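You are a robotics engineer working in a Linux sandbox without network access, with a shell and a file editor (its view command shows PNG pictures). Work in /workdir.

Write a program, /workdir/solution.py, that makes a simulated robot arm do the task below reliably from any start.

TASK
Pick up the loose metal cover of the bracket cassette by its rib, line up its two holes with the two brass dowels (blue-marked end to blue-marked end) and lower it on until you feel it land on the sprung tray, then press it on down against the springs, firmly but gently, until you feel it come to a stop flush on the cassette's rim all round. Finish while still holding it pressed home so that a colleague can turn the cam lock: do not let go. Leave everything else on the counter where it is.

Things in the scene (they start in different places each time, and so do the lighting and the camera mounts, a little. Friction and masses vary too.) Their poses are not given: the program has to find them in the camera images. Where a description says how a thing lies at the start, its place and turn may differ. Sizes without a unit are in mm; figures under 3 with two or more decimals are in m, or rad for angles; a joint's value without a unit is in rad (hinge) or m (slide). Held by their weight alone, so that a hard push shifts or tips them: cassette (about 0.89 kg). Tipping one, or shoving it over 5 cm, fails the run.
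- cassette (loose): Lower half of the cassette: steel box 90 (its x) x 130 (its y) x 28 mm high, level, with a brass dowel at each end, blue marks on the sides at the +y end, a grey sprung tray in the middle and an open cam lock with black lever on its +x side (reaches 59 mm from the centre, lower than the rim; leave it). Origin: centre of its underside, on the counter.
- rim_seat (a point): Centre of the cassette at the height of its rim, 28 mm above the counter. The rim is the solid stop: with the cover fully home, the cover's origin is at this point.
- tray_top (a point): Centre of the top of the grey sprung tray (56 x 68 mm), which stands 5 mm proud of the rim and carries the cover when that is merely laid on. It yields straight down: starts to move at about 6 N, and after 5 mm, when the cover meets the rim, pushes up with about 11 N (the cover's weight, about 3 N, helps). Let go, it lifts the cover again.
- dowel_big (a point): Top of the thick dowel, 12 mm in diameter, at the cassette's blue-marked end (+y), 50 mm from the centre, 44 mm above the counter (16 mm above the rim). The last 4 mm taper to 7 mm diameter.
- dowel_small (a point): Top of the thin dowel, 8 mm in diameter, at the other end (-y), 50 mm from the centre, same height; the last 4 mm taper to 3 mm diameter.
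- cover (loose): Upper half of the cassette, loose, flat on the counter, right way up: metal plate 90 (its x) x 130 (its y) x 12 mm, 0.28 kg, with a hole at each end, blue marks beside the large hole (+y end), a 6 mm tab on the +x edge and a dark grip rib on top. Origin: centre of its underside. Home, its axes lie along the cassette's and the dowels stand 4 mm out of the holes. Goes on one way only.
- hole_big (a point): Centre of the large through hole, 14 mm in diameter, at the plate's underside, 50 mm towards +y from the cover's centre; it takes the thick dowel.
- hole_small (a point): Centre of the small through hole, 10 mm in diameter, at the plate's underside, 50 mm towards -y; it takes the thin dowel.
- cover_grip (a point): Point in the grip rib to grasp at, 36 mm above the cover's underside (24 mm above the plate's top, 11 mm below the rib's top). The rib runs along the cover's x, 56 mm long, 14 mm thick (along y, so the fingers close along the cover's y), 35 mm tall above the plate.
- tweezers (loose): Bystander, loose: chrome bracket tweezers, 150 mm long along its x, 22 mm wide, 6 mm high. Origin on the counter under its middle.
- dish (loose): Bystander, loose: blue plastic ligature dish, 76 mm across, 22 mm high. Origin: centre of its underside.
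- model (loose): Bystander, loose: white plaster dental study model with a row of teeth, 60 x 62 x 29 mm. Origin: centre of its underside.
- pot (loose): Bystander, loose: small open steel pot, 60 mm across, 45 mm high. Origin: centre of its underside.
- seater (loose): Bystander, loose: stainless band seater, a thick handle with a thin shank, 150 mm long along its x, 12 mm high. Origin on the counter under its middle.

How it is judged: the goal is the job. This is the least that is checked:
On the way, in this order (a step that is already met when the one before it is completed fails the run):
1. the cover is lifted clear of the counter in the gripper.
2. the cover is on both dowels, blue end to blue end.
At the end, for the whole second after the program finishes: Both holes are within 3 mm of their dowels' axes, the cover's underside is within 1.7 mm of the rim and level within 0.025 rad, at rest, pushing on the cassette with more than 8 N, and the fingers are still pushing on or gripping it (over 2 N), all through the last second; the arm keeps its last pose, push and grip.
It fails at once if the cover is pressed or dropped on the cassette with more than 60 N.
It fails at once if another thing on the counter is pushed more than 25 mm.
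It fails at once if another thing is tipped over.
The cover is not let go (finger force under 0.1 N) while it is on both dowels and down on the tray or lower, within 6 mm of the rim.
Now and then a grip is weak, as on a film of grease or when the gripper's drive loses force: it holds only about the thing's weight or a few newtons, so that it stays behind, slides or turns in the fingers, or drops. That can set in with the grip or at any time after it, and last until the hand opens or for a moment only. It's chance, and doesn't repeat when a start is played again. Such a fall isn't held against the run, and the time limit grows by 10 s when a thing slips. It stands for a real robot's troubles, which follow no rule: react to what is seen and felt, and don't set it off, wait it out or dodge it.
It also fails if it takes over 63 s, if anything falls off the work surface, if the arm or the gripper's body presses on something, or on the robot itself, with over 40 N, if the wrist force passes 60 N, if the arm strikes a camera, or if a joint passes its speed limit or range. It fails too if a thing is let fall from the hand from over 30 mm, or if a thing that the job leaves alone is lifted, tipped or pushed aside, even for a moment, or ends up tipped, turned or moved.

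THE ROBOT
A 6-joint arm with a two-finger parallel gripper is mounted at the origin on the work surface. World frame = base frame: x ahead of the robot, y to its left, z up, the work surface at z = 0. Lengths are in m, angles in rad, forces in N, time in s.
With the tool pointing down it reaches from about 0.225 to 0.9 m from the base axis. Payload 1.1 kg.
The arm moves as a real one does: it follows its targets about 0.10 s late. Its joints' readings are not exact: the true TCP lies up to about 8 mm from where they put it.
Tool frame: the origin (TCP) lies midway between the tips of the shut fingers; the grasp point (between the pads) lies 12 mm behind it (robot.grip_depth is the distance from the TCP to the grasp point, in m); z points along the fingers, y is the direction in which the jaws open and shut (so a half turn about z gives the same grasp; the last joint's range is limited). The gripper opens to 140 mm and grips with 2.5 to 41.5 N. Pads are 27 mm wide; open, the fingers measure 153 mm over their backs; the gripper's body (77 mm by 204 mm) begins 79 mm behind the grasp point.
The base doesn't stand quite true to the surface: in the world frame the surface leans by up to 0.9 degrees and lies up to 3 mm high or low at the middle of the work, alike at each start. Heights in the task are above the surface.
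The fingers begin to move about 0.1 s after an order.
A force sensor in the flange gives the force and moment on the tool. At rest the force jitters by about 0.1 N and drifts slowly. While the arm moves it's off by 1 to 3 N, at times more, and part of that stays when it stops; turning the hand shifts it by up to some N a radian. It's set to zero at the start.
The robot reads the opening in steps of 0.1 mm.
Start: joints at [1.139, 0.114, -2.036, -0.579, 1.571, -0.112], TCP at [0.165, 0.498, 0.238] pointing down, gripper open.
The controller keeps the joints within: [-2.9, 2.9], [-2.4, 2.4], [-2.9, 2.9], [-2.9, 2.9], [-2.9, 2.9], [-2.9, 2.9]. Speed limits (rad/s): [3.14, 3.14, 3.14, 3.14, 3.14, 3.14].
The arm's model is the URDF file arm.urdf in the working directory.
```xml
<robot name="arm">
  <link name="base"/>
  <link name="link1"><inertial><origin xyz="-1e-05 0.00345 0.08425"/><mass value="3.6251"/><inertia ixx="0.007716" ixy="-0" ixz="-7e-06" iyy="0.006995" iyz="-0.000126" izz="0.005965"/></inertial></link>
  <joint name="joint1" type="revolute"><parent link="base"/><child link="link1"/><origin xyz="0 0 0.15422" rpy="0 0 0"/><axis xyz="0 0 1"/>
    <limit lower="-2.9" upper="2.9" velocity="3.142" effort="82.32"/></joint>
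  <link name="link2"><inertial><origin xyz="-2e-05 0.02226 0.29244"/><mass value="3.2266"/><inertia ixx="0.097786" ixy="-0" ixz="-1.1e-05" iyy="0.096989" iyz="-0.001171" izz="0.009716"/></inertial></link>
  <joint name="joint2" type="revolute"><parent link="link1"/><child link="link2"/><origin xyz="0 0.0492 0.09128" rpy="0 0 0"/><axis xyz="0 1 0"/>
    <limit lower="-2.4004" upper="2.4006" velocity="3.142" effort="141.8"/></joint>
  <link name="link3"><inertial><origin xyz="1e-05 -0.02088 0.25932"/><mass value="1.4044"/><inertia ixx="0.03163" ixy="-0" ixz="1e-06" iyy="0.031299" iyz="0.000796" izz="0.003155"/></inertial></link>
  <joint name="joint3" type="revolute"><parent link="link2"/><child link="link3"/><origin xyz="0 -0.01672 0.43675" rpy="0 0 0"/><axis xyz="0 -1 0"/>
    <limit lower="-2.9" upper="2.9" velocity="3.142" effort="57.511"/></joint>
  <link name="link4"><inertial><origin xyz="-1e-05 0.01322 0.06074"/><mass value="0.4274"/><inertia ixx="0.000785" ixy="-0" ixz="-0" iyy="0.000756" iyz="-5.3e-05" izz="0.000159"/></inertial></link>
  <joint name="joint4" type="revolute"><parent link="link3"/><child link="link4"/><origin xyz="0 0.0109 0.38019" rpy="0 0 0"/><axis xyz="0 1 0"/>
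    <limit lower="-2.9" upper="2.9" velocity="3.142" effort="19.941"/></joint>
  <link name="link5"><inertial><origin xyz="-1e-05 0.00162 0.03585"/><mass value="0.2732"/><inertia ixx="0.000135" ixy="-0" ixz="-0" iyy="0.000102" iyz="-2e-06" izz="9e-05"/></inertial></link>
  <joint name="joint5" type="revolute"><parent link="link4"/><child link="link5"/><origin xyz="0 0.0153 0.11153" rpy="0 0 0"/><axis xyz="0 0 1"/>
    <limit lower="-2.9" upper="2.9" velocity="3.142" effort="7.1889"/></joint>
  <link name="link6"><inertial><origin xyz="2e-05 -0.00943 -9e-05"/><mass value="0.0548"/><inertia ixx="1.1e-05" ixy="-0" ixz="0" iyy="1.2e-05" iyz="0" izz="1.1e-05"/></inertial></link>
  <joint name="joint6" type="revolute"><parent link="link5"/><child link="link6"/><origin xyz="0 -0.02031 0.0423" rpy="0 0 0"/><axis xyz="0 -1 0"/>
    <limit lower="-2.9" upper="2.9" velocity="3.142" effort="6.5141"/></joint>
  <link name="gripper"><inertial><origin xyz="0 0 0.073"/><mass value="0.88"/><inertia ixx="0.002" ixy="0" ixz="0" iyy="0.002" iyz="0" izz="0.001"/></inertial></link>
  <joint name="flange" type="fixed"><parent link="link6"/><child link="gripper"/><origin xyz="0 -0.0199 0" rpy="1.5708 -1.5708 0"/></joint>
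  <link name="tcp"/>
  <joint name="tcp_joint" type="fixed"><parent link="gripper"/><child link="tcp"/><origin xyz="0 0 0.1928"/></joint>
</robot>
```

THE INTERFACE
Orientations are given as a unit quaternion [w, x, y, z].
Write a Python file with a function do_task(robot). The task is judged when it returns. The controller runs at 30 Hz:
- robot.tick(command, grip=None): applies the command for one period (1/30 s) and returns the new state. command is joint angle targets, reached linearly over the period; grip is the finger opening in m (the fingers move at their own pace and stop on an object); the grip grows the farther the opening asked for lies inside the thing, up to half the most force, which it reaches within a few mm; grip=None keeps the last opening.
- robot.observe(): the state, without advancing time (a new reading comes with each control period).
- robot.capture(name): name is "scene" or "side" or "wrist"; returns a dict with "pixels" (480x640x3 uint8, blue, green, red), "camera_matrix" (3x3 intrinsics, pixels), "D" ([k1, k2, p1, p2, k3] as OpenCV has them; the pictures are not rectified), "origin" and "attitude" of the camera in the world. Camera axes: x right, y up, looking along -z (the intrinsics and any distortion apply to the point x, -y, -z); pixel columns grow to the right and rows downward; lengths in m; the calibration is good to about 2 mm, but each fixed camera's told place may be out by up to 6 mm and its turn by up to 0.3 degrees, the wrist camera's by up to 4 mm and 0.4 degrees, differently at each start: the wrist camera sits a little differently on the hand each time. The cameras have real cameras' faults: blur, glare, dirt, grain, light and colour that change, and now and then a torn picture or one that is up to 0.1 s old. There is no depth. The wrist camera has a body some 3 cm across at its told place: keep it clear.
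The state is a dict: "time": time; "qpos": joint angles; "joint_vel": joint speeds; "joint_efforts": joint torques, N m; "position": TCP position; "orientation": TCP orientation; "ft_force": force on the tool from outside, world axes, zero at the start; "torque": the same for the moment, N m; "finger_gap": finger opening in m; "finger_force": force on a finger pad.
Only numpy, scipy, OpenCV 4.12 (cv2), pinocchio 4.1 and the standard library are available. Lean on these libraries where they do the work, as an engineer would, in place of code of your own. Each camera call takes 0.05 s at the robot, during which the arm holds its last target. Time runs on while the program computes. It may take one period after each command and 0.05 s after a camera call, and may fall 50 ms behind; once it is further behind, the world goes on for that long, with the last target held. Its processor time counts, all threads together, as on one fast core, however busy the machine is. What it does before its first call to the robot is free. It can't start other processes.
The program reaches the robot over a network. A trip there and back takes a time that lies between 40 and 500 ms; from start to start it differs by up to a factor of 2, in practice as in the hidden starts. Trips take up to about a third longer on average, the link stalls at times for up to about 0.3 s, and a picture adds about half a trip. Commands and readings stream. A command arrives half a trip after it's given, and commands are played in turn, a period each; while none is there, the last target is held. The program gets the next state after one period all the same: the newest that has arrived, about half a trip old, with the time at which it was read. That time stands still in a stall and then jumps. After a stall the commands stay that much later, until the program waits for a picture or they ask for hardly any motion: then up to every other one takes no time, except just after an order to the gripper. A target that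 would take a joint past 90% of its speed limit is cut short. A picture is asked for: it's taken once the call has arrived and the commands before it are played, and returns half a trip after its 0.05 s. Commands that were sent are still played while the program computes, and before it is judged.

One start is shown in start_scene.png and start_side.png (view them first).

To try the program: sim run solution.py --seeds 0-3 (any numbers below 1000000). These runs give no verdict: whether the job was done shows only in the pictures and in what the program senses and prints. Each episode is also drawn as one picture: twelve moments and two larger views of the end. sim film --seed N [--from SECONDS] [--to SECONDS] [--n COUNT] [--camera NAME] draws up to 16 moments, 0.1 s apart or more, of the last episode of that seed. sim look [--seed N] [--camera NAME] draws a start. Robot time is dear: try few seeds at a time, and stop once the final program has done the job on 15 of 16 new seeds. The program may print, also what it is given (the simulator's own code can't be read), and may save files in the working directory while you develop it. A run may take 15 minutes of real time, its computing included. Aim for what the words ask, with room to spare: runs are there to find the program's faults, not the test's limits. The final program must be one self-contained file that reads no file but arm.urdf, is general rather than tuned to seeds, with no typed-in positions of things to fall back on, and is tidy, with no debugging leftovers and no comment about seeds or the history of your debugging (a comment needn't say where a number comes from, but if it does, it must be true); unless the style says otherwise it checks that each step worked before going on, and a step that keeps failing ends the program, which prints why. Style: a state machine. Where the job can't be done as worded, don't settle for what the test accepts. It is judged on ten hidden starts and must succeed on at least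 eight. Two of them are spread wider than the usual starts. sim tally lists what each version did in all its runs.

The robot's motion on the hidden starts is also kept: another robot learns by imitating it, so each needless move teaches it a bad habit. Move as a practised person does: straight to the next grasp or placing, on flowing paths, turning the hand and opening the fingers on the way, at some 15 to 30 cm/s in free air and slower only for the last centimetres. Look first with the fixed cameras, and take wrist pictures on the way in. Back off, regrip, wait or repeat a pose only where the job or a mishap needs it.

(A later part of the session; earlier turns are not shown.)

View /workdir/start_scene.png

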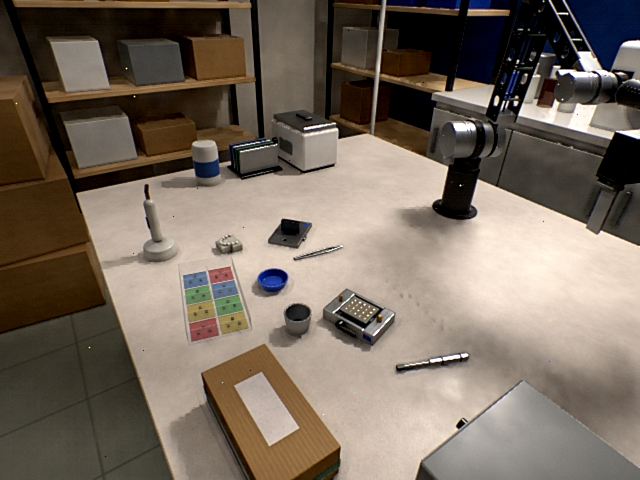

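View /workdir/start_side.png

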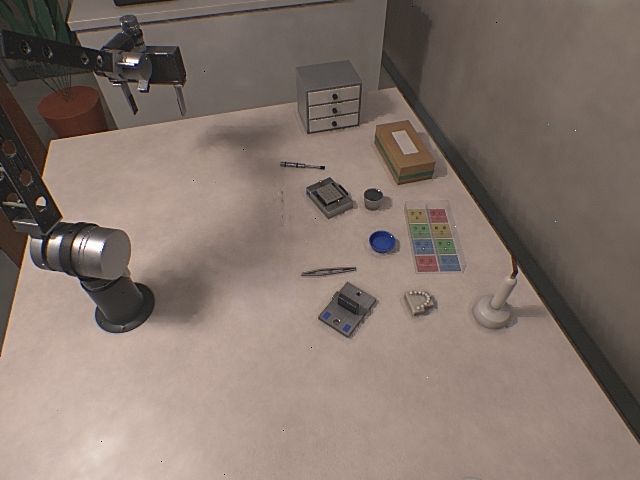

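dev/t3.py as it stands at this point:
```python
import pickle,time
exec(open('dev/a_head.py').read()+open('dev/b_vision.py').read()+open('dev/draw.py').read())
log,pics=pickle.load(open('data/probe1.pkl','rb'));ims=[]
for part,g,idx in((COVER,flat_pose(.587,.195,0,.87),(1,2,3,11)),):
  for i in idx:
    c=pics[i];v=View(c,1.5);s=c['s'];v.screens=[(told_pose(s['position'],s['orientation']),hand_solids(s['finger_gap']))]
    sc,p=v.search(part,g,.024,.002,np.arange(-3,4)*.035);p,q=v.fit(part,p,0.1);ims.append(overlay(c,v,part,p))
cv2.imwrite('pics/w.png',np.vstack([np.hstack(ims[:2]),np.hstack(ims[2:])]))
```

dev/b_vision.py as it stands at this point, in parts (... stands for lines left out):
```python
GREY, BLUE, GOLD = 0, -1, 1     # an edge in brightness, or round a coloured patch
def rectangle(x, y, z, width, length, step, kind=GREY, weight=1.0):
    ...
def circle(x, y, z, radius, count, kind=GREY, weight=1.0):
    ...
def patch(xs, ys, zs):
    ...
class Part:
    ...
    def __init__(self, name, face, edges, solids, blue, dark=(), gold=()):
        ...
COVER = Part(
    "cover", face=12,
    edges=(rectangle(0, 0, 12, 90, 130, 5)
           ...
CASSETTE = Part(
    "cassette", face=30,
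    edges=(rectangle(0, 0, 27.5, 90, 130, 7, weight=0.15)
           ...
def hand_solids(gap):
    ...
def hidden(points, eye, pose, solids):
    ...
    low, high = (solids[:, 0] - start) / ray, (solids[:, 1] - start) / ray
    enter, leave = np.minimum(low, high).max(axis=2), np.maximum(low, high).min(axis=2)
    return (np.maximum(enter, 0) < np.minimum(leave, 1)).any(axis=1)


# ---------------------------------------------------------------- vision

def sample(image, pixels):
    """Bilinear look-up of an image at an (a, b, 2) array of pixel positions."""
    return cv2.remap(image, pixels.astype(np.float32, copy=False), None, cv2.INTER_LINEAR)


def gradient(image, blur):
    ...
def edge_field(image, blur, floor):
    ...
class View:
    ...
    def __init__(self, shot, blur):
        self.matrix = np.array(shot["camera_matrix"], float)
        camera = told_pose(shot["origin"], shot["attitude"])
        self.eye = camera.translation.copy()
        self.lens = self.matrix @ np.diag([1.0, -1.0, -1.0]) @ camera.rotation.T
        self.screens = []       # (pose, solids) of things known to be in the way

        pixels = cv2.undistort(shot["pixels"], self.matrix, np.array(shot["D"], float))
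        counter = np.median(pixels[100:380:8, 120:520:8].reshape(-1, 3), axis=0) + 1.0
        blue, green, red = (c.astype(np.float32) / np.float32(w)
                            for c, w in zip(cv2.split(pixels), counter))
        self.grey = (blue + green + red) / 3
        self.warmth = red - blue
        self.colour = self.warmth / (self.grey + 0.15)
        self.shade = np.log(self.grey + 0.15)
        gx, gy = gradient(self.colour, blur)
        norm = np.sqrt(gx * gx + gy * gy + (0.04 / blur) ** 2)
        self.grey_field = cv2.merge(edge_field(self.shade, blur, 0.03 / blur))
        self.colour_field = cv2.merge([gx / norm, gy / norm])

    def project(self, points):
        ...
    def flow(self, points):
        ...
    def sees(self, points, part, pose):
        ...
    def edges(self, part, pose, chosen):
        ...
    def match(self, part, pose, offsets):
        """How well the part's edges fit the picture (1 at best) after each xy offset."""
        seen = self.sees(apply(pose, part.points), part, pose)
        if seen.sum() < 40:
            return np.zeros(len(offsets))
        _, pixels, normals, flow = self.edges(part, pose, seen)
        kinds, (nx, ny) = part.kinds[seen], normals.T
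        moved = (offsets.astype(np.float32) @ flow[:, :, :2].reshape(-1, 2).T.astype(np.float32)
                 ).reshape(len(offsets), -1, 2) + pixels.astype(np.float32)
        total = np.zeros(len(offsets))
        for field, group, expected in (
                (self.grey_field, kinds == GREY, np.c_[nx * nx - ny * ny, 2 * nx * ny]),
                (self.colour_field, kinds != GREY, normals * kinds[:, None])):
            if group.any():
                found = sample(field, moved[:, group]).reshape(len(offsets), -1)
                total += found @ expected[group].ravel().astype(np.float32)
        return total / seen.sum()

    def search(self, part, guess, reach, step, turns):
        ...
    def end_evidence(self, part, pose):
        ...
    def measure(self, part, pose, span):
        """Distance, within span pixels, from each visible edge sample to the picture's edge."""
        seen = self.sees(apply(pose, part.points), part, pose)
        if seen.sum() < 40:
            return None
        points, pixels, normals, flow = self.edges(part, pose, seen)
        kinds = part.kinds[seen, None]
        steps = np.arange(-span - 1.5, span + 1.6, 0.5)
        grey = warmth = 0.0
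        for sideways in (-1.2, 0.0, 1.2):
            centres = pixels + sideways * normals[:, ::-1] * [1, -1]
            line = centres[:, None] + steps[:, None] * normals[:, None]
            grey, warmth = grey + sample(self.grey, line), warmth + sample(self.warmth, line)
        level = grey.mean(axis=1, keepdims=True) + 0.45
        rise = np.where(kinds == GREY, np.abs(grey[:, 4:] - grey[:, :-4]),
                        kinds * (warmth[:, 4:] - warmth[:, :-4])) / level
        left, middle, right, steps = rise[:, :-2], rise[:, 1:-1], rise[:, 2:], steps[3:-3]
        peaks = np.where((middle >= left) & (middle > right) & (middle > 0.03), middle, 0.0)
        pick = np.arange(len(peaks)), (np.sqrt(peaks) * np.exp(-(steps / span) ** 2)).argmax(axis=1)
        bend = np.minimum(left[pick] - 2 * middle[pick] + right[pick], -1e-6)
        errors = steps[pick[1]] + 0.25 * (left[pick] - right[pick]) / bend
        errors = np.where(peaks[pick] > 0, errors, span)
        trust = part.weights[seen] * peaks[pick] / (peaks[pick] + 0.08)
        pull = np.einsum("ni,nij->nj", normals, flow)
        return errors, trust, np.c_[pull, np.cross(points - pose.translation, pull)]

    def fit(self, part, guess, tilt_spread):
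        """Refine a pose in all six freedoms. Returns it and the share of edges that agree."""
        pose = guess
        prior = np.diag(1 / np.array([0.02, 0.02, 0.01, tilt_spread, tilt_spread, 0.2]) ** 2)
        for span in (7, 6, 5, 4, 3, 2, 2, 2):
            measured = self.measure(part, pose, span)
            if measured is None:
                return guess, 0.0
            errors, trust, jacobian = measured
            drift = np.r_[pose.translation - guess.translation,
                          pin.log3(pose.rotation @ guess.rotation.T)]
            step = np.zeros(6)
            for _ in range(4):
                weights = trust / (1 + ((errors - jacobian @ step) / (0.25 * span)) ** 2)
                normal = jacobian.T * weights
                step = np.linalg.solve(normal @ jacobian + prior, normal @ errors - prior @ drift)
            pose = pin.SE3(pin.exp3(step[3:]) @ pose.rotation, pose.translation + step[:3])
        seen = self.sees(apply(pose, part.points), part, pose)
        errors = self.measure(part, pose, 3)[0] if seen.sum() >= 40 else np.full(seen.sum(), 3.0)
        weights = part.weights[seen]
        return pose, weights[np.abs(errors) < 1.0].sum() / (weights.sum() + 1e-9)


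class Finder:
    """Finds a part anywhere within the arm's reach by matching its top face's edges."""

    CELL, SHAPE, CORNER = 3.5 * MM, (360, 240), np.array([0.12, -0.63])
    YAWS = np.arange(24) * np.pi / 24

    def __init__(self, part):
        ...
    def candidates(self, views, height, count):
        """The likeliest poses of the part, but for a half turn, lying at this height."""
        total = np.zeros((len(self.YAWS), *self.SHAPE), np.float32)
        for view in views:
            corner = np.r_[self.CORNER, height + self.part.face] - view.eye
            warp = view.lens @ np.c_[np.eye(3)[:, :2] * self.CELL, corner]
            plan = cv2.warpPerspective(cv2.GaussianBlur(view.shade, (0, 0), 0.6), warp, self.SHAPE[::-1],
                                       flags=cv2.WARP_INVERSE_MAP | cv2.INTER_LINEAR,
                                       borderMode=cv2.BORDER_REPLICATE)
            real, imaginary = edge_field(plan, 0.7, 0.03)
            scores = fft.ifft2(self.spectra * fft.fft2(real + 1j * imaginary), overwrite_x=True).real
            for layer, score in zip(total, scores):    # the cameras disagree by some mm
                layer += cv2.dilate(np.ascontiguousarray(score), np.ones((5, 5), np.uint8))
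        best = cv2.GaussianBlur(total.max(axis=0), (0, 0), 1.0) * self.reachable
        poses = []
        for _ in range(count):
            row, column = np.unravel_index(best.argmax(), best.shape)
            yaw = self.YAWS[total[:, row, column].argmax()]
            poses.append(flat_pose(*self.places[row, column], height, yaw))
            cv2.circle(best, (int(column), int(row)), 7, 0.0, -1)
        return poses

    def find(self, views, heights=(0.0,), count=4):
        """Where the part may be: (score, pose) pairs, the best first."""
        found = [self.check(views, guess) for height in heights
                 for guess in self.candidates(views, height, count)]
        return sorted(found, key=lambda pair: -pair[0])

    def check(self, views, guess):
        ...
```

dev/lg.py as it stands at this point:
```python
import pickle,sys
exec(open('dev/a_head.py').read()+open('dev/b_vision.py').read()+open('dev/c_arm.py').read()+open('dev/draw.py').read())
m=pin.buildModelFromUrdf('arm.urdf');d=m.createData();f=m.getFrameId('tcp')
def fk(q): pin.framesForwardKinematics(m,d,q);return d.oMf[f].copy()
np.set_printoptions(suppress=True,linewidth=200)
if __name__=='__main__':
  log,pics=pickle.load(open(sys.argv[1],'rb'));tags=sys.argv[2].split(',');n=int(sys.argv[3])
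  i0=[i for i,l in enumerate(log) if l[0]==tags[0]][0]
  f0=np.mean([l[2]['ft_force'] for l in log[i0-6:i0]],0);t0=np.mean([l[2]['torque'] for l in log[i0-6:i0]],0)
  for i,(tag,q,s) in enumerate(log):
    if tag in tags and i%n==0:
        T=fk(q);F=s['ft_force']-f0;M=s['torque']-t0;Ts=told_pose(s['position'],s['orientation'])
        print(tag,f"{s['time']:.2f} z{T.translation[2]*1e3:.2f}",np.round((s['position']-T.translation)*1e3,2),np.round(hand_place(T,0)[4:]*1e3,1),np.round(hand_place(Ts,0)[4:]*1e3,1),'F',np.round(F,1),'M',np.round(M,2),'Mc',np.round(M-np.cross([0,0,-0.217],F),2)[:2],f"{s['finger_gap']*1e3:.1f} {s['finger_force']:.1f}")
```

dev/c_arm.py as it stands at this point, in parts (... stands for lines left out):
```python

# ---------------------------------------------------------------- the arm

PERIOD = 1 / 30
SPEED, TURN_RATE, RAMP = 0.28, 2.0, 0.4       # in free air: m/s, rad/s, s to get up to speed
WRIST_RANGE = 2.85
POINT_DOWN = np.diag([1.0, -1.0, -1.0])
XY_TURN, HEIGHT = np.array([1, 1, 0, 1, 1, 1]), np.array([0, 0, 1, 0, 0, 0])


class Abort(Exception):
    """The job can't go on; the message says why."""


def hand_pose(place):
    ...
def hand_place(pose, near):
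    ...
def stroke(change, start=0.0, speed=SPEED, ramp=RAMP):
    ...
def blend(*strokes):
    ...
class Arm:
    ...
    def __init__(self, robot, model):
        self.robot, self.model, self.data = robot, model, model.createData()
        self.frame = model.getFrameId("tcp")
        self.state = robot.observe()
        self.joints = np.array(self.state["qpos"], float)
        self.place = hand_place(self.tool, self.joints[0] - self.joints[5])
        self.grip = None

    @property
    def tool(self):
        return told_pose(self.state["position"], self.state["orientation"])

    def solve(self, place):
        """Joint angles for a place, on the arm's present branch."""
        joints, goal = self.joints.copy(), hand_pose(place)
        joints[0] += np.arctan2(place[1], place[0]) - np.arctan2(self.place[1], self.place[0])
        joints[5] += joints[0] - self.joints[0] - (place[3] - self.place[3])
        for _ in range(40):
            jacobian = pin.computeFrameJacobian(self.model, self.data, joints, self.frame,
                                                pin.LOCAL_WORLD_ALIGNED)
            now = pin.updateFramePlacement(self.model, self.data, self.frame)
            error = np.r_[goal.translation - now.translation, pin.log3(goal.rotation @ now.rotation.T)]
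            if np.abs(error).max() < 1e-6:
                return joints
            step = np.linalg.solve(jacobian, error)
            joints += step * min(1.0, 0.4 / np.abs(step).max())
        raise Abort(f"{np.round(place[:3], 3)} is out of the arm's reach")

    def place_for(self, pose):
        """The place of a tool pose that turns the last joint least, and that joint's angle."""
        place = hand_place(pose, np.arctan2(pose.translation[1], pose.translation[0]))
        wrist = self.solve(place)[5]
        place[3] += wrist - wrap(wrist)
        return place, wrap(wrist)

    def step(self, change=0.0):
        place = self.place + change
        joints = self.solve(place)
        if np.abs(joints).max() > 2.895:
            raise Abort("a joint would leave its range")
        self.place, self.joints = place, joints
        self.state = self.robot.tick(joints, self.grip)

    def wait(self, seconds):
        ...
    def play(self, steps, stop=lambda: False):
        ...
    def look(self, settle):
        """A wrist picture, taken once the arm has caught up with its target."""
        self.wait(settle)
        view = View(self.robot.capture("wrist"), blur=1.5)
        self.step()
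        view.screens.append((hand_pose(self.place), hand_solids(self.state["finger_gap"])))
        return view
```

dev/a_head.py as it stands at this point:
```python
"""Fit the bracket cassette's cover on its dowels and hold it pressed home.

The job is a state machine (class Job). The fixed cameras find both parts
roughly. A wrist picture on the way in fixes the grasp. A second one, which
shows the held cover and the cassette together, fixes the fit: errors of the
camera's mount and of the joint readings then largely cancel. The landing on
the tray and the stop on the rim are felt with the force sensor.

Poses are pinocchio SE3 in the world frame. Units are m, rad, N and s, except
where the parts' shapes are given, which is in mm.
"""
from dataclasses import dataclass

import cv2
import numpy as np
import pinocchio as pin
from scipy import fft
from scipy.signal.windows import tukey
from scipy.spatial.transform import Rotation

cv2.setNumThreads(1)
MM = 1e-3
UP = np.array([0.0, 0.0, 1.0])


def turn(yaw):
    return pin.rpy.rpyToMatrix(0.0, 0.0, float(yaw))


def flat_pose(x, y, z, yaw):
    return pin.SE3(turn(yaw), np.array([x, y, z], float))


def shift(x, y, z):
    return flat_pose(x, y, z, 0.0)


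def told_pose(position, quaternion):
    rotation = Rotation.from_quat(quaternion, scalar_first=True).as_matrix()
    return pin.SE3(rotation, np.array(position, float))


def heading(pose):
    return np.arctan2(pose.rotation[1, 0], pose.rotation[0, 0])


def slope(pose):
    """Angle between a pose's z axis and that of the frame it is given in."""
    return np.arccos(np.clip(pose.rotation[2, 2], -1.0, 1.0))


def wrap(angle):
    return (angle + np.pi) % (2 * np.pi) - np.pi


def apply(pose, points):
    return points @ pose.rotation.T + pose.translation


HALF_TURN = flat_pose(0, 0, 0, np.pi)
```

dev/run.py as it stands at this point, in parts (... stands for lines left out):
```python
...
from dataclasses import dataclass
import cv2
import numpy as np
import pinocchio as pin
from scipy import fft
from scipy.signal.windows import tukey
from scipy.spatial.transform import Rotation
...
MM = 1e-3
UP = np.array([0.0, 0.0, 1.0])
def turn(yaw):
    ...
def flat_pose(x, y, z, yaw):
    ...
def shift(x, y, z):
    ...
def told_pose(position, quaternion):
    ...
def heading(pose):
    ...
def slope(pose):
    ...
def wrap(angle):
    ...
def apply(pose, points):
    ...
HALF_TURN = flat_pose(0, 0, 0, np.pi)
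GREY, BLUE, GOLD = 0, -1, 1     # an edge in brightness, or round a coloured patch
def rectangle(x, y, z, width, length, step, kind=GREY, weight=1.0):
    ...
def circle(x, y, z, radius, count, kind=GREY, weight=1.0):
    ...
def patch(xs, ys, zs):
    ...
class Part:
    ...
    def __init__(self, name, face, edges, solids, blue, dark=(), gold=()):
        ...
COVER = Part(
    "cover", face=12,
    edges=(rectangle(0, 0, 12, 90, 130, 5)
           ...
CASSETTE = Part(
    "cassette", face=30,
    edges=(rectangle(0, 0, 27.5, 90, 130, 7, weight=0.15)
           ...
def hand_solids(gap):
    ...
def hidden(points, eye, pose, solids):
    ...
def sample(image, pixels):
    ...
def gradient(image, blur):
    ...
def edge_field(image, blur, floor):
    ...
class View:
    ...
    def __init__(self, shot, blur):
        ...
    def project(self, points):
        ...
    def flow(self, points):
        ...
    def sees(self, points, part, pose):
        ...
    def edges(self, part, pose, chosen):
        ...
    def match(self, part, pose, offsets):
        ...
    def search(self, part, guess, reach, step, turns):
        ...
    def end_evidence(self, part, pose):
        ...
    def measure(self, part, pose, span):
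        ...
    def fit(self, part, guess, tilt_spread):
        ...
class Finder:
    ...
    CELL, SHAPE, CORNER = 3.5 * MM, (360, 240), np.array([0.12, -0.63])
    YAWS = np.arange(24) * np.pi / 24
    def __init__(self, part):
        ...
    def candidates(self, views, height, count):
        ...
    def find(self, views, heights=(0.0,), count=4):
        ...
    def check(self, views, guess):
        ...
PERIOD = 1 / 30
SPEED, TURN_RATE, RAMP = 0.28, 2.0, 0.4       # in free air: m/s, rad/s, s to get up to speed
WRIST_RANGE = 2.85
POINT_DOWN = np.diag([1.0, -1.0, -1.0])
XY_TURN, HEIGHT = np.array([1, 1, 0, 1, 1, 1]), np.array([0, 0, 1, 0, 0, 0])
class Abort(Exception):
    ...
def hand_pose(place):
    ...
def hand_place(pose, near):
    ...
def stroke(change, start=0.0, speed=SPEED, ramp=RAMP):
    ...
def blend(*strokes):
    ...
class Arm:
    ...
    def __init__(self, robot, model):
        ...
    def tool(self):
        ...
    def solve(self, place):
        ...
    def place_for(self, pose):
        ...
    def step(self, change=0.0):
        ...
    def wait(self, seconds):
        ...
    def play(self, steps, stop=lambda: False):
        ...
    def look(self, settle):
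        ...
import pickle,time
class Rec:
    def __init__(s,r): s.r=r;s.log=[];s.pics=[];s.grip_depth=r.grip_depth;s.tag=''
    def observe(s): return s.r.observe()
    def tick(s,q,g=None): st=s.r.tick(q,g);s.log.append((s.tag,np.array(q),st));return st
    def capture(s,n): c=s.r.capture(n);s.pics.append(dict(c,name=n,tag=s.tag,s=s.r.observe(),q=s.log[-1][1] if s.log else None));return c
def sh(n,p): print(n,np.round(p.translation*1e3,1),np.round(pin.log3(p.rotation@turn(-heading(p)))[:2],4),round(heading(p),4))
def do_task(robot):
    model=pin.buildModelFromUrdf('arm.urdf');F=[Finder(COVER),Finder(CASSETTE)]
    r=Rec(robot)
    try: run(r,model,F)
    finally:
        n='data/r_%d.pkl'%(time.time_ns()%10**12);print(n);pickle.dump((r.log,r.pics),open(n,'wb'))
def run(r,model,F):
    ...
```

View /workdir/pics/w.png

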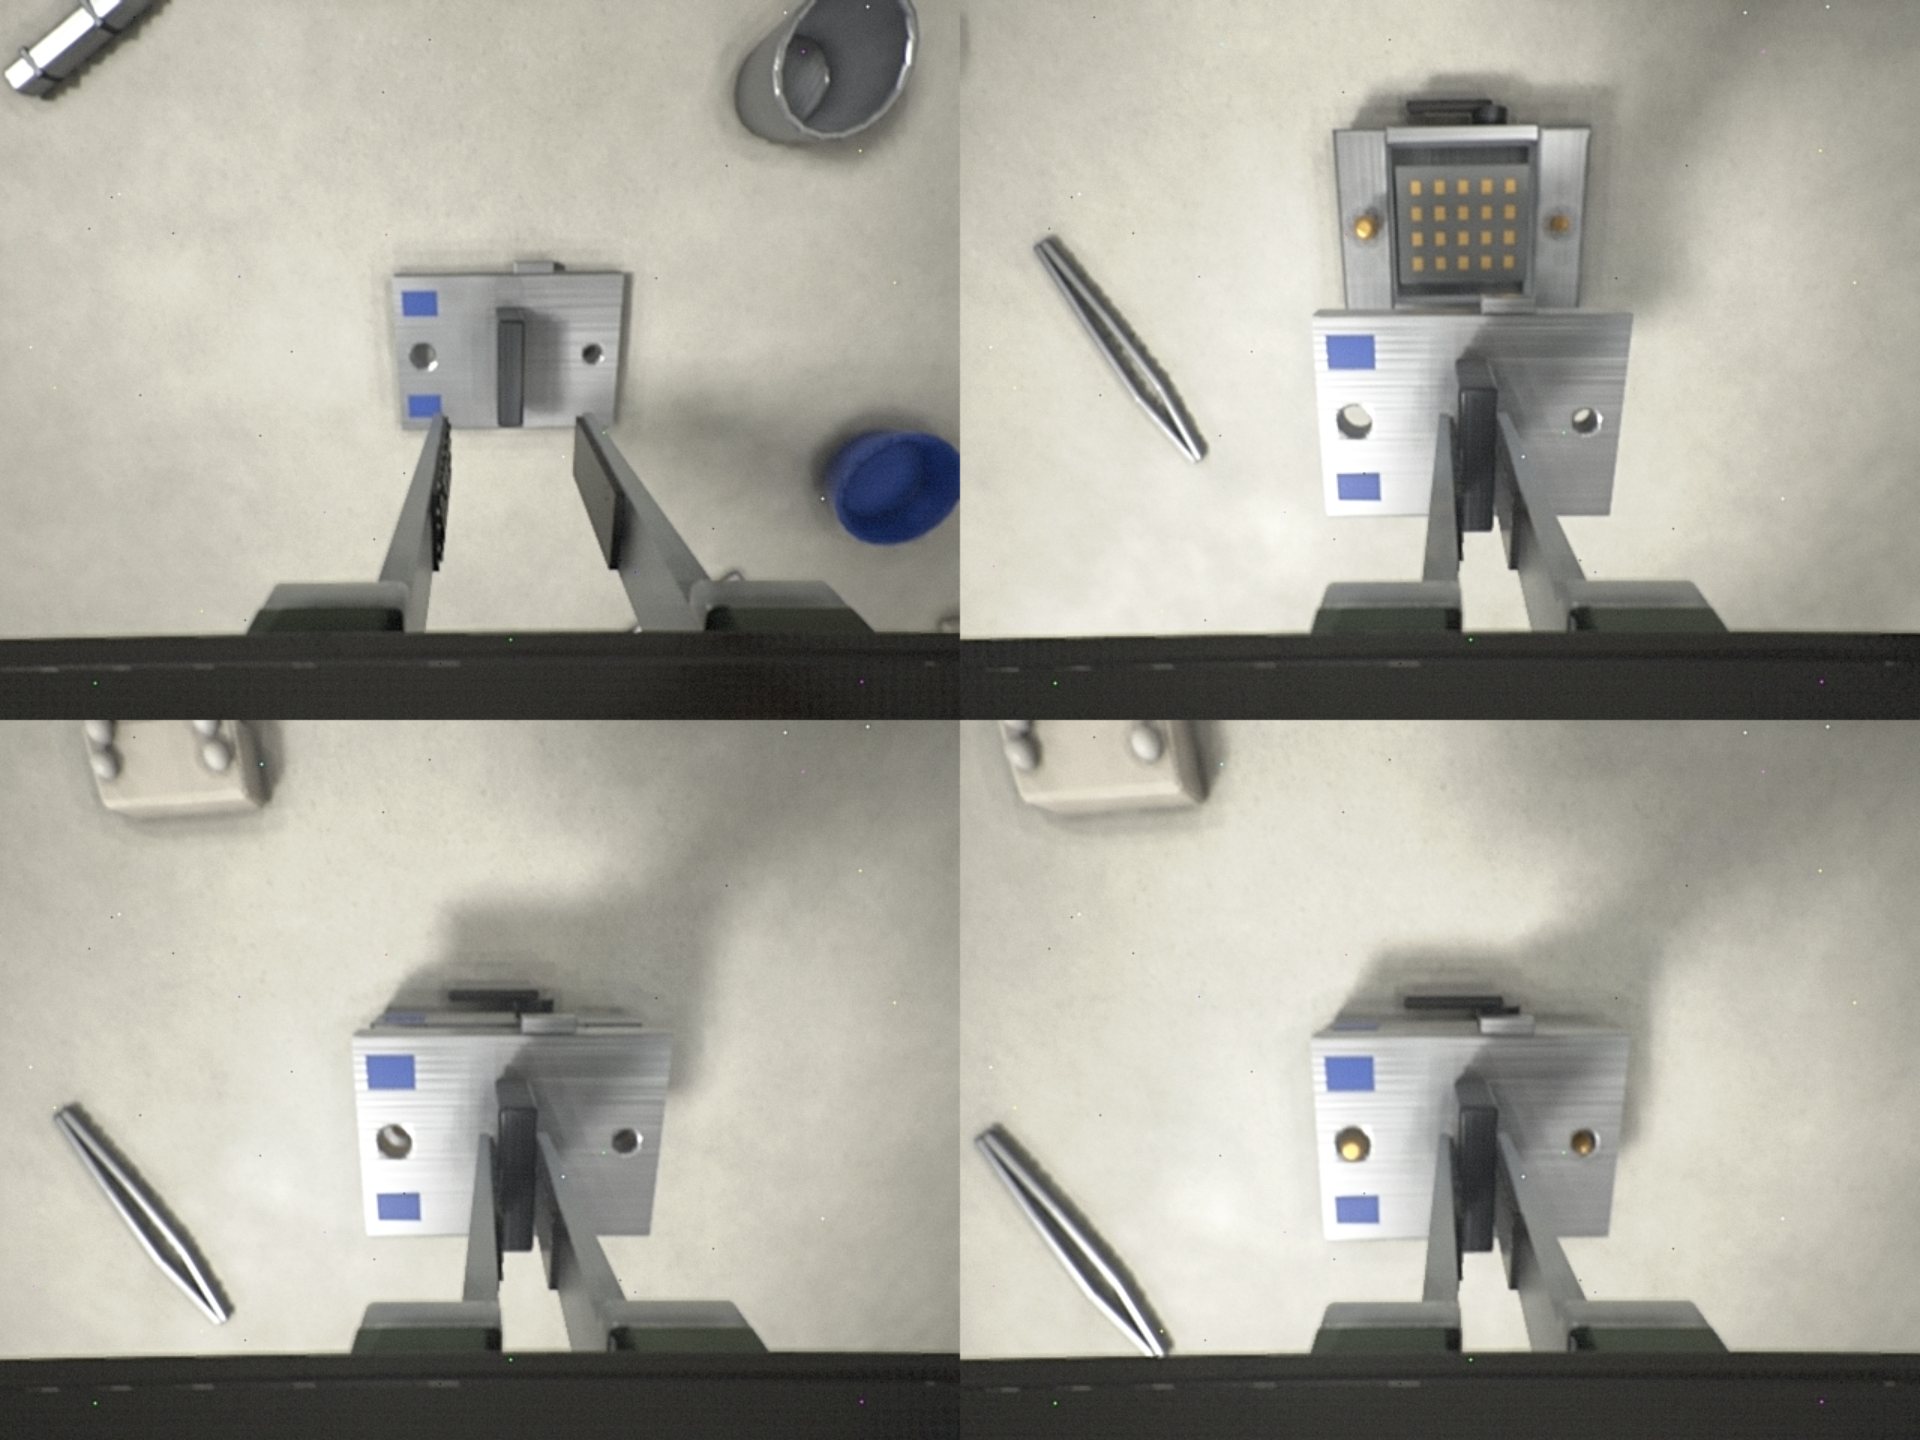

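```bash
cd /workdir; python - <<'E'
s=open('dev/b_vision.py').read()
s=s.replace('''        self.screens = []  ''','''        self.blur = blur
        self.screens = []  ''')
s=s.replace("cv2.GaussianBlur(view.shade, (0, 0), 0.6), warp, self.SHAPE[::-1],\n                                       flags","smooth, warp, self.SHAPE[::-1],\n                                       flags")
s=s.replace("            plan = cv2.warp","            smooth = cv2.GaussianBlur(view.shade, (0, 0), 0.8 * view.blur)\n            plan = cv2.warp")
s=s.replace('''    def fit(self, part, guess, tilt_spread):
        """Refine a pose in all six freedoms. Returns it and the share of edges that agree."""
        pose = guess
        prior = np.diag(1 / np.array([0.02, 0.02, 0.01, tilt_spread, tilt_spread, 0.2]) ** 2)
''','''    def fit(self, part, guess, tilt_doubt):
        """Refine a pose in all six freedoms: (share of edges that agree, pose).

        tilt_doubt is how far the guess may be turned about the part's x and y.
        """
        pose = guess
        prior = np.eye(6) / 0.02 ** 2
        prior[3:, 3:] = guess.rotation / np.square([*tilt_doubt, 0.2]) @ guess.rotation.T
''').replace("return guess, 0.0","return 0.0, guess")
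i=s.index("        seen = self.sees(apply(pose, part.points), part, pose)\n        errors = self.measure");j=s.index("class Finder")
s=s[:i]+'''        measured = self.measure(part, pose, 3)
        if measured is None:
            return 0.0, guess
        weights = part.weights[self.sees(apply(pose, part.points), part, pose)]
        return weights[np.abs(measured[0]) < 1.0].sum() / weights.sum(), pose

    def locate(self, part, guesses, reach, turns, tilt_doubt):
        """Best (agreement, pose) near the first guess or, failing that, near the others."""
        def rough(guess):
            return self.search(part, guess, reach, 2 * MM, turns)

        best = self.fit(part, rough(guesses[0])[1], tilt_doubt)
        if best[0] < CLEAR_FIT:
            others = sorted(map(rough, guesses[1:]), key=score_of, reverse=True)
            best = max([best] + [self.fit(part, pose, tilt_doubt) for _, pose in others[:4]], key=score_of)
        return best


'''+s[j:]
s=s.replace("sorted(found, key=lambda pair: -pair[0])","sorted(found, key=score_of, reverse=True)")
s=s.replace("def sample(image",'''CLEAR_FIT, USABLE_FIT = 0.75, 0.55      # shares of a part's edges found where its pose puts them


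def score_of(pair):
    return pair[0]


def sample(image''')
open('dev/b_vision.py','w').write(s)
s=open('dev/c_arm.py').read()
s=s.replace("view.screens.append((hand_pose(self.place),","view.screens.append((self.tool,")
s=s.replace('''        self.grip = None
''','''        self.grip = None
        self.recent = deque([self.state], maxlen=12)
''').replace('''        self.state = self.robot.tick(joints, self.grip)
''','''        self.state = self.robot.tick(joints, self.grip)
        self.recent.append(self.state)
''').replace('''    def solve(self''','''    def wrench(self, count):
        """Force and moment on the tool, averaged over the last count readings."""
        return np.mean([np.r_[s["ft_force"], s["torque"]] for s in list(self.recent)[-count:]], axis=0)

    def at_rest(self):
        """Whether the hand's height has held for the last third of a second."""
        heights = [state["position"][2] for state in self.recent]
        return np.ptp(heights) < 0.2 * MM and self.state["time"] - self.recent[0]["time"] > 0.3

    def solve(self''')
s=s.replace('''        """The place of a tool pose that turns the last joint least, and that joint's angle."""''','''        """The place for a tool pose with the last joint in range, and the turn it falls short by."""''')
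s=s.replace('''        place[3] += wrist - wrap(wrist)
        return place, wrap(wrist)''','''        allowed = np.clip(wrap(wrist), -WRIST_RANGE, WRIST_RANGE)
        place[3] += wrist - allowed
        return place, abs(wrap(wrist) - allowed)''')
s=s.replace("WRIST_RANGE = 2.85\n","WRIST_RANGE = 2.85\nSENSOR_TO_TCP = 0.1928\n")
open('dev/c_arm.py','w').write(s)
s=open('dev/a_head.py').read().replace("from dataclasses import dataclass","from collections import Counter, deque\nfrom enum import Enum, auto\nfrom itertools import product")
open('dev/a_head.py','w').write(s)
E
cat > dev/e_job.py <<'E'

# ---------------------------------------------------------------- the job

RIM, DOWEL = 28 * MM, 16 * MM       # the rim above the counter, the dowels' tips above the rim
GRIP_POINT, RIB = 36 * MM, 14 * MM  # the grasp point above the cover's underside; the rib's thickness
FINGER_SLIDE = 17 * MM              # the most the fingers can slide down the rib, with a margin
OPEN, SHUT = 50 * MM, 0.0
LOOK_HEIGHT = 85 * MM               # of the hand above its grasp, for the picture of the cover
CARRY_HEIGHT = 50 * MM              # of the cover above the rim
SIGHT_BACK = 72 * MM                # held this far short of the cassette, the cover leaves it in view
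HOVER = DOWEL + 7 * MM              # from this height above the rim, the way is straight down
ON_TRAY = 8 * MM                    # below this height, the dowels are well inside the holes
CREEP = 16 * MM                     # per second, while feeling for contact
TOUCH, NUDGE, PRESS = 3.5, 9.0, 22.0    # forces: a contact, the most on the dowels, pressed home
MAX_VISITS = 6                      # to any one state
SEARCH_TURNS = np.arange(-3, 4) * 0.035


class State(Enum):
    SURVEY = auto()     # find both parts with the fixed cameras
    APPROACH = auto()   # go above the cover
    AIM = auto()        # measure the cover with the wrist camera
    GRASP = auto()
    CARRY = auto()      # lift the cover and take it to just short of the cassette
    SIGHT = auto()      # measure the held cover against the cassette
    LOWER = auto()      # over the dowels and down until the tray is felt
    PRESS = auto()      # on down until the rim stops it
    CHECK = auto()      # see how far down the cover is
    SET_DOWN = auto()   # put a badly held cover back, to take it anew
    RECOVER = auto()    # look for a cover that has left the hand
    DONE = auto()


def beyond(values, band):
    """What is left of the values outside a dead band."""
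    return values - np.clip(values, -band, band)


def tilted(pose, about_x, about_y, centre=0.0):
    """The pose turned about its own x and y, round a point at height centre."""
    rotation = pin.SE3(pin.exp3(np.array([about_x, about_y, 0.0])), np.zeros(3))
    return pose * shift(0, 0, centre) * rotation * shift(0, 0, -centre)


class Job:
    """One method for each state, named after it; each returns the next state."""

    def __init__(self, robot):
        model = pin.buildModelFromUrdf("arm.urdf")
        self.cover_finder, self.cassette_finder = Finder(COVER), Finder(CASSETTE)
        self.robot, self.arm = robot, Arm(robot, model)
        grasp = pin.SE3(POINT_DOWN, UP * (GRIP_POINT - robot.grip_depth))
        self.grasps = (grasp, HALF_TURN * grasp)    # the tool in the cover's frame, either way round
        self.grasp_used = grasp
        self.cover = self.cassette = None   # where they were last seen lying
        self.held = None                    # the cover in the tool's frame
        self.origin = None                  # the hand's place at the first grasp
        self.counter = 0.0                  # the counter's height, once measured
        self.unloaded = np.zeros(6)         # the force sensor with the cover hanging free
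        self.sinking = 0.0                  # speed of the descent by feel
        self.trouble = "none"

    def run(self):
        state, visits = State.SURVEY, Counter()
        while state is not State.DONE:
            visits[state] += 1
            if visits[state] > MAX_VISITS:
                raise Abort(f"{state.name} keeps failing (last trouble: {self.trouble})")
            state = getattr(self, state.name.lower())()

    def mishap(self, trouble, state):
        self.trouble = trouble
        print(f"{self.arm.state['time']:.1f} s: {trouble}; next {state.name}")
        return state

    # ---- helpers

    @property
    def seat(self):
        return self.cassette * shift(0, 0, RIM)

    def height(self):
        """Of the held cover's underside above the rim."""
        return (self.seat.inverse() * self.arm.tool * self.held).translation[2]

    def lost(self):
        return self.arm.state["finger_gap"] < RIB - 5 * MM

    def choose_grasp(self):
        """Take the cover the way round that needs least turning; returns the hand's place.

        If the last joint can't quite reach the cover's heading, the closing
        fingers turn the cover the rest of the way. At the cassette it must reach.
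        """
        options = []
        for grasp in self.grasps:
            pick, short = self.arm.place_for(self.cover * grasp)
            fit, _ = self.arm.place_for(self.seat * grasp)
            no_room = abs(self.arm.solve(fit)[5]) > WRIST_RANGE - 0.08
            turning = abs(pick[3] - self.arm.place[3]) + abs(fit[3] - pick[3])
            options.append((turning + 40 * short + 100 * no_room, pick, grasp))
        _, pick, self.grasp_used = min(options, key=score_of)
        return pick

    def measure_cover(self, view, guess):
        """Fix the pose of the lying cover, which may rest aslant on something."""
        guesses = [guess] + [shift(0, 0, rise) * tilted(guess, x, y) for rise in (0.0, 15 * MM)
                             for x, y in ((0, 0), (0.2, 0), (-0.2, 0), (0, 0.25), (0, -0.25))]
        turns = np.r_[SEARCH_TURNS, SEARCH_TURNS + np.pi]
        agreement, pose = view.locate(COVER, guesses, 24 * MM, turns, (0.05, 0.05))
        if view.end_evidence(COVER, pose) < -0.1:
            agreement, pose = view.fit(COVER, pose * HALF_TURN, (0.05, 0.05))
        if agreement >= USABLE_FIT:
            self.cover = pose
        return agreement >= USABLE_FIT

    def measure_held(self, view):
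        """Fix the cover's pose in the hand, where it may have slid or swung between the pads."""
        tool = self.arm.tool
        nominal = tool * self.grasp_used.inverse()
        guesses = [tool * self.held] + [
            tilted(nominal * shift(0, 0, slide * MM), 0.0, swing, GRIP_POINT)
            for slide, swing in product((12, 6, 0, -6, -12, -18), (0, 0.15, -0.15, 0.3, -0.3))]
        agreement, pose = view.locate(COVER, guesses, 10 * MM, [0.0], (0.004, 0.1))
        if agreement >= USABLE_FIT:
            self.held = tool.inverse() * pose
            view.screens.append((pose, COVER.solids))
        return agreement >= USABLE_FIT

    def load(self):
        """Contact force on the held cover, and its moment about the cover's centre."""
        wrench = self.arm.wrench(3) - self.unloaded
        lever = self.arm.tool.rotation @ (self.held.translation + UP * SENSOR_TO_TCP)
        return wrench[:3], wrench[3:] - np.cross(lever, wrench[:3])

    def sink(self, push, level=False):
        """One period of descent towards a contact force of push; returns the force now.

        The hand gives way to side forces, so that the dowels guide the cover and the
        cassette isn't dragged, and with level set it gives way to tilting moments too.
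        """
        arm = self.arm
        force, moment = self.load()
        speed = CREEP if force[2] < TOUCH else 0.55 * MM * beyond(push - force[2], 0.7)
        lead = arm.state["position"][2] - arm.place[2]
        if lead > 6 * MM + force[2] * 0.3 * MM:       # the readings are late: don't run ahead of them
            speed = min(speed, 0.0)
        self.sinking += 0.6 * (speed - self.sinking)
        velocity = np.r_[np.clip(0.7 * MM * beyond(force[:2], 1.2), -3 * MM, 3 * MM), -self.sinking]
        spin = np.clip(0.03 * beyond(moment[:2], 0.15), -0.012, 0.012) * level
        velocity -= np.cross(np.r_[spin, 0.0], arm.tool.rotation @ self.held.translation)
        arm.step(np.r_[velocity, 0.0, spin] * PERIOD)
        return force[2]

    # ---- states

    def survey(self):
        views = [View(self.robot.capture(name), blur=0.8) for name in ("scene", "side")]
        if self.origin is None:
            cassettes, heights = self.cassette_finder.find(views), (0.0,)
            pairs = [(a + b, cover, cassette)
                     for (a, cover), (b, cassette) in product(self.cover_finder.find(views), cassettes)
                     if np.linalg.norm(cover.translation - cassette.translation) > 0.08]
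            score, cover, cassette = max(pairs, key=score_of)
            if score < 0.9:
                return self.mishap("the fixed cameras don't show both parts", State.SURVEY)
            self.cover, self.cassette = cover, cassette
        else:
            for view in views:
                view.screens.append((self.arm.tool, hand_solids(self.arm.state["finger_gap"])))
            heights = self.counter + np.array([0.0, 15 * MM, 35 * MM])
            _, self.cover = self.cover_finder.find(views, heights)[0]
        return State.APPROACH

    def approach(self):
        self.arm.grip = OPEN
        above = self.choose_grasp() * [1, 1, 1, 1, 0, 0] + HEIGHT * LOOK_HEIGHT
        self.arm.play(stroke(above - self.arm.place))
        return State.AIM

    def aim(self):
        if not any(self.measure_cover(self.arm.look(settle), self.cover) for settle in (0.13, 0.0)):
            return self.mishap("the cover isn't under the hand", State.RECOVER)
        return self.grasp_or_approach()

    def grasp_or_approach(self):
        change = self.choose_grasp() - self.arm.place
        near = np.linalg.norm(change[:2]) < 0.06 and abs(change[3]) < 0.5
        return State.GRASP if near else State.APPROACH

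    def grasp(self):
        arm = self.arm
        change = self.choose_grasp() - arm.place
        across, down = stroke(change * XY_TURN), stroke(change * HEIGHT, speed=0.2)
        delay = max(0.0, (len(across) - 0.6 * len(down)) * PERIOD)
        free = arm.wrench(1)[2]
        if not arm.play(blend(across, stroke(change * HEIGHT, delay, speed=0.2)),
                        stop=lambda: arm.wrench(2)[2] - free > 12):
            return self.mishap("the fingers hit something on the way down", State.RECOVER)

        arm.grip = SHUT
        deadline = arm.state["time"] + 0.8
        while arm.state["time"] < deadline and not self.lost():
            arm.step()
            if abs(arm.state["finger_gap"] - RIB) < 2 * MM and arm.state["finger_force"] > 10:
                if self.origin is None:
                    self.origin, self.counter = arm.place.copy(), self.cover.translation[2]
                    self.cassette = shift(0, 0, self.counter - self.cassette.translation[2]) * self.cassette
                self.held = self.grasp_used.inverse()
                return State.CARRY
        return self.mishap("no firm grip on the rib", State.RECOVER)

    def carry(self):
        arm = self.arm
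        over = self.seat * shift(0, 0, CARRY_HEIGHT) * self.grasp_used
        side = (over.inverse() * arm.tool).translation[1]   # stay on the side it comes from
        goal, _ = arm.place_for(over * shift(-SIGHT_BACK, np.clip(0.2 * side, -0.045, 0.045), 0))
        goal[2] = max(goal[2], arm.place[2] + 30 * MM * (self.height() < CARRY_HEIGHT - 15 * MM))
        change = goal - arm.place
        lift = stroke(change * HEIGHT)
        if not arm.play(blend(lift, stroke(change * XY_TURN, 0.55 * len(lift) * PERIOD)), stop=self.lost):
            return self.mishap("the cover has slipped out", State.RECOVER)
        return State.SIGHT

    def sight(self):
        for settle in (0.2, 0.0, 0.0):
            view = self.arm.look(settle)
            if self.lost():
                return self.mishap("the cover has slipped out", State.RECOVER)
            if not self.measure_held(view):
                trouble = "the cover can't be made out in the hand"
                continue
            guesses = [self.cassette] + [shift(x, y, z) * self.cassette for x, y, z in
                                         product((-0.02, 0.02), (-0.02, 0.02), (-0.008, 0.008))]
            agreement, pose = view.locate(CASSETTE, guesses, 24 * MM, SEARCH_TURNS, (0.01, 0.01))
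            if agreement >= USABLE_FIT:
                break
            trouble = "the cassette can't be made out"
        else:
            return self.mishap(trouble, State.SET_DOWN)

        if view.end_evidence(CASSETTE, pose) < -0.1:
            self.cassette = pose * HALF_TURN
            return self.mishap("the cassette lies the other way round", State.SET_DOWN)
        self.cassette = pose
        if slope(self.grasp_used * self.held) > 0.3:
            return self.mishap("the cover has swung round in the fingers", State.SET_DOWN)
        return State.LOWER

    def lower(self):
        arm = self.arm
        hover, short = arm.place_for(self.seat * shift(0, 0, HOVER) * self.held.inverse())
        if short > 0:
            return self.mishap("the wrist can't turn far enough with this grasp", State.SET_DOWN)
        change = hover - arm.place
        across = stroke(change * XY_TURN)
        creep = np.outer(np.linspace(0, 1, len(across)) ** 2, -HEIGHT * CREEP * PERIOD)
        down = stroke(change * HEIGHT - creep.sum(axis=0), 0.15, speed=0.1)
        arm.play(blend(across, down, creep), stop=self.lost)

        self.sinking, clear = CREEP, True
        deadline = arm.state["time"] + 5.0
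        while not self.lost():
            clear = clear and self.height() > DOWEL + 2 * MM and arm.place[2] > hover[2] - 10 * MM
            if clear:
                self.unloaded = arm.wrench(6)
            force, height = self.sink(NUDGE), self.height()
            if force > TOUCH and height < ON_TRAY:
                return State.PRESS
            if height < -FINGER_SLIDE or arm.state["time"] > deadline or force > TOUCH and arm.at_rest():
                return self.mishap("the tray wasn't felt where it should be", State.CHECK)
        return self.mishap("the cover has slipped out", State.RECOVER)

    def press(self):
        arm = self.arm
        deadline = arm.state["time"] + 8.0
        while arm.state["time"] < deadline and self.height() > -FINGER_SLIDE:
            force = self.sink(PRESS, level=True)
            if self.lost():
                return self.mishap("the cover has slipped out", State.RECOVER)
            if abs(force - PRESS) < 2.0 and arm.at_rest():
                return State.CHECK
        return self.mishap("no firm stop was felt", State.CHECK)

    def check(self):
        self.sinking = 0.0
        seen = any(self.measure_held(self.arm.look(0.0)) for _ in range(2))
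        if self.lost():
            return self.mishap("the cover has slipped out", State.RECOVER)
        height = self.height()
        if height > ON_TRAY:
            return self.mishap("the cover has caught on the dowels", State.CARRY)
        if height < (-6 * MM if seen else -FINGER_SLIDE):
            return self.mishap("the cover has missed the cassette", State.CARRY)
        force = self.load()[0][2]
        if force < PRESS - 4.0 or height > 3.5 * MM:
            return self.mishap("the cover isn't home yet", State.PRESS)
        print(f"The cover is home, held down with {force:.0f} N.")
        return State.DONE

    def set_down(self):
        arm = self.arm
        change = self.origin - arm.place
        arm.play(stroke(change * XY_TURN), stop=self.lost)
        if not self.lost():
            arm.play(stroke(HEIGHT * (change[2] + 30 * MM), speed=0.15), stop=self.lost)
            arm.wait(0.2)
            self.unloaded = arm.wrench(4)
            while not self.lost() and arm.place[2] > self.origin[2] - 10 * MM and self.sink(NUDGE) < TOUCH + 2:
                pass
        self.origin = None      # survey both parts anew
        self.release()
        return State.SURVEY

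    def release(self):
        """Open the fingers and rise to where the wrist camera has a view."""
        arm = self.arm
        arm.grip = OPEN
        rise = self.counter + GRIP_POINT + LOOK_HEIGHT - arm.place[2]
        if rise > 30 * MM:
            arm.play(stroke(HEIGHT * rise, 0.2))

    def recover(self):
        self.release()
        view = self.arm.look(0.3)
        heights = self.counter + np.array([0.0, 15 * MM, 35 * MM])
        for _, guess in self.cover_finder.find([view], heights, count=2)[:2]:
            if self.measure_cover(view, guess):
                return self.grasp_or_approach()
        return self.mishap("the wrist camera doesn't show the cover", State.SURVEY)


def do_task(robot):
    try:
        Job(robot).run()
    except Abort as reason:
        print(f"Stopped: {reason}")
E
cat > dev/f_tail.py <<'E'

import pickle,time
class Rec:
    def __init__(s,r): s.r=r;s.log=[];s.pics=[];s.grip_depth=r.grip_depth;s.tag=''
    def observe(s): return s.r.observe()
    def tick(s,q,g=None):
        st=s.r.tick(q,fault(s,g));s.log.append((s.tag,np.array(q),st));return st
    def capture(s,n): c=s.r.capture(n);s.pics.append(dict(c,name=n,tag=s.tag,s=s.r.observe()));return c
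def fault(s,g): return g
def fmt(p): return f"{np.round(p.translation*1e3,1)} {np.round(pin.log3(p.rotation@turn(-heading(p)))[:2]*1e3)} {heading(p):.3f}"
_loc=View.locate
def loc(self,part,*a):
    r=_loc(self,part,*a);print(f'   {part.name} q={r[0]:.2f} ev={self.end_evidence(part,r[1]):.2f}',fmt(r[1]));return r
View.locate=loc
def wrapst(name):
    f=getattr(Job,name)
    def g(self):
        self.robot.tag=name;n=f(self);s=self.arm.state;x=''
        if name=='survey' and self.cover is not None: x=fmt(self.cover)+' | '+fmt(self.cassette)
        if name=='grasp': x=f"q6={s['qpos'][5]:.2f} flip={self.grasp_used is self.grasps[1]} ff={s['finger_force']:.1f}"
        if name=='sight': x='held '+fmt(self.grasp_used*self.held)+f" ff={s['finger_force']:.1f}"
        if name in('lower','press','check'): x='rel '+fmt(self.seat.inverse()*self.arm.tool*self.held)+f" F{np.round(self.load()[0],1)} M{np.round(self.load()[1],2)} ff={s['finger_force']:.1f}"
        if x: print(f"{s['time']:.2f} {name}",x)
        return n
    setattr(Job,name,g)
for st in State:
    if st is not State.DONE: wrapst(st.name.lower())
_do=do_task
def do_task(robot):
    np.set_printoptions(suppress=True);r=Rec(robot)
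    try: _do(r)
    finally:
        n='data/r_%d.pkl'%(time.time_ns()//1000%10**10);print(n);pickle.dump((r.log,r.pics),open(n,'wb'))
E
cat > dev/build.sh <<'E'
cat dev/a_head.py dev/b_vision.py dev/c_arm.py dev/e_job.py > solution.py; cat solution.py dev/f_tail.py > dev/run.py
E
sh dev/build.sh; sim run dev/run.py --seeds 0-3
```

```text
seed 0: ran (12.6 s, 0.28 s of it while the program computed)
  peaks (forces smoothed over 0.04 s; joint_speed as a share of its limit): {'wrist_N': 17.58, 'joint_speed': 0.17}
  printed:
    0.00 survey [587.2 194.8   0. ] [ 0. -0.] 0.876 | [ 510.1 -244.2    0. ] [0. 0.] -0.499
       cover q=0.90 ev=0.61 [595.1 196.5   8.2] [ 18. -22.] 0.885
    4.54 grasp q6=-0.67 flip=False ff=20.7
       cover q=0.91 ev=0.46 [ 467.2 -171.6   86.2] [-3. -6.] -0.497
       cassette q=0.94 ev=0.14 [ 514.5 -246.7    1.1] [ 1. -2.] -0.479
    7.19 sight held [-0.1 -1.8 -0.1] [-0. -7.] 0.002 ff=20.7
    9.45 lower rel [0.7 0.  5.8] [ 0. -2.] 0.000 F[-2.   0.8  6. ] M[ 0.05 -0.16  0.02] ff=20.8
    10.94 press rel [ 3.3 -0.2  0.2] [  5. -19.] 0.001 F[-3.9  3.  20.3] M[ 0.16 -0.23  0.04] ff=20.8
       cover q=0.88 ev=0.50 [ 517.5 -248.1   29.2] [ -3. -24.] -0.481
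    The cover is home, held down with 20 N.
    11.20 check rel [3.3 0.1 0.1] [  6. -21.] -0.002 F[-3.3  2.8 20. ] M[ 0.16 -0.15  0.04] ff=20.8
    data/r_4577976042.pkl
seed 1: ran (14.15 s, 0.25 s of it while the program computed)
  peaks (forces smoothed over 0.04 s; joint_speed as a share of its limit): {'wrist_N': 18.82, 'joint_speed': 0.51}
  printed:
    0.00 survey [ 623.8 -119.8    0. ] [ 0. -0.] -1.590 | [594.3 189.4   0. ] [0. 0.] 0.459
       cover q=0.94 ev=0.76 [ 627.8 -119.     3.9] [ -5. -20.] -1.584
    5.55 grasp q6=1.30 flip=False ff=20.7
       cover q=0.90 ev=0.47 [548.8 119.1  82.5] [-2.  4.] 0.464
       cassette q=0.96 ev=0.29 [591.7 191.3   7.3] [ 2. -0.] 0.454
    7.89 sight held [-0.2  1.8 -0.3] [-0.  6.] 0.004 ff=20.7
    10.19 lower rel [ 0.8 -0.1  5.4] [-0. -3.] 0.000 F[-2. -1.  6.] M[0.17 0.   0.04] ff=20.7
    12.43 press rel [ 2.5 -0.3 -0.2] [  1. -22.] 0.000 F[-3.4 -1.7 20.5] M[ 0.1   0.1  -0.06] ff=20.7
       cover q=0.88 ev=0.45 [594.2 192.3  35.1] [ 13. -21.] 0.455
    The cover is home, held down with 21 N.
    12.70 check rel [ 2.7 -0.2 -0.1] [  1. -24.] 0.002 F[-3.3 -1.7 20.8] M[ 0.1   0.13 -0.05] ff=20.7
    data/r_4578796195.pkl
seed 2: ran (12.74 s, 0.25 s of it while the program computed)
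  peaks (forces smoothed over 0.04 s; joint_speed as a share of its limit): {'wrist_N': 18.4, 'joint_speed': 0.42}
  printed:
    0.00 survey [550.4 272.8   0. ] [0. 0.] -1.645 | [ 515.2 -272.4    0. ] [ 0. -0.] -0.408
       cover q=0.86 ev=0.43 [549.1 274.3   6.7] [ -9. -11.] -1.652
    4.30 grasp q6=2.03 flip=False ff=20.7
       cover q=0.92 ev=0.70 [ 465.9 -202.8   84.8] [ 5. 14.] -0.412
       cassette q=0.92 ev=0.15 [ 509.  -286.2   -0.1] [-1. -0.] -0.410
    7.29 sight held [-0.5 -1.6 -0.1] [-1. 15.] -0.005 ff=20.7
    9.62 lower rel [ 0.7 -0.1  4.5] [-0. -3.] 0.000 F[-2.5  1.   6.2] M[ 0.09 -0.29 -0.01] ff=20.7
    11.07 press rel [ 3. -0. -1.] [  1. -22.] 0.002 F[-4.7  2.5 20.7] M[ 0.29 -0.27  0.05] ff=20.8
       cover q=0.89 ev=0.49 [ 512.1 -287.4   27.1] [ -8. -24.] -0.410
    The cover is home, held down with 21 N.
    11.35 check rel [ 3.3  0.1 -0.8] [  2. -24.] -0.000 F[-4.   2.4 20.7] M[ 0.3  -0.18  0.05] ff=20.7
    data/r_4578097551.pkl
seed 3: ran (14.01 s, 0.26 s of it while the program computed)
  peaks (forces smoothed over 0.04 s; joint_speed as a share of its limit): {'wrist_N': 21.38, 'joint_speed': 0.34}
  printed:
    0.00 survey [ 563.4 -183.8    0. ] [0. 0.] 0.734 | [559.7 169.8   0. ] [ 0. -0.] 0.091
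       cover q=0.87 ev=0.76 [ 565.2 -187.     3.2] [ 18. -31.] 0.719
    5.55 grasp q6=-1.15 flip=False ff=20.7
       cover q=0.95 ev=0.85 [491.1 116.6  81.2] [-2. 16.] 0.085
       cassette q=0.95 ev=0.31 [561.5 171.5   7.8] [ 1. -1.] 0.085
    7.97 sight held [-0.9 -0.9 -0.6] [-0. 17.] -0.004 ff=20.7
    10.23 lower rel [0.8 0.3 5. ] [ 0. -3.] 0.000 F[-2.1 -0.7  6.1] M[ 0.23  0.05 -0.03] ff=20.8
    12.32 press rel [ 3.1  0.9 -0.4] [  9. -21.] 0.000 F[-3.7 -1.1 21.2] M[0.07 0.09 0.03] ff=20.8
       cover q=0.88 ev=0.86 [564.6 172.6  35.2] [ 12. -18.] 0.087
    The cover is home, held down with 22 N.
    12.60 check rel [ 3.2  1.  -0.6] [  9. -18.] 0.002 F[-3.9 -1.2 22. ] M[0.06 0.14 0.03] ff=20.8
    data/r_4579083984.pkl
seed 0 drawn, picture: /workdir/pics/film_26_0.png
seed 1 drawn, picture: /workdir/pics/film_26_1.png
seed 2 drawn, picture: /workdir/pics/film_26_2.png
seed 3 drawn, picture: /workdir/pics/film_26_3.png
4 run
```

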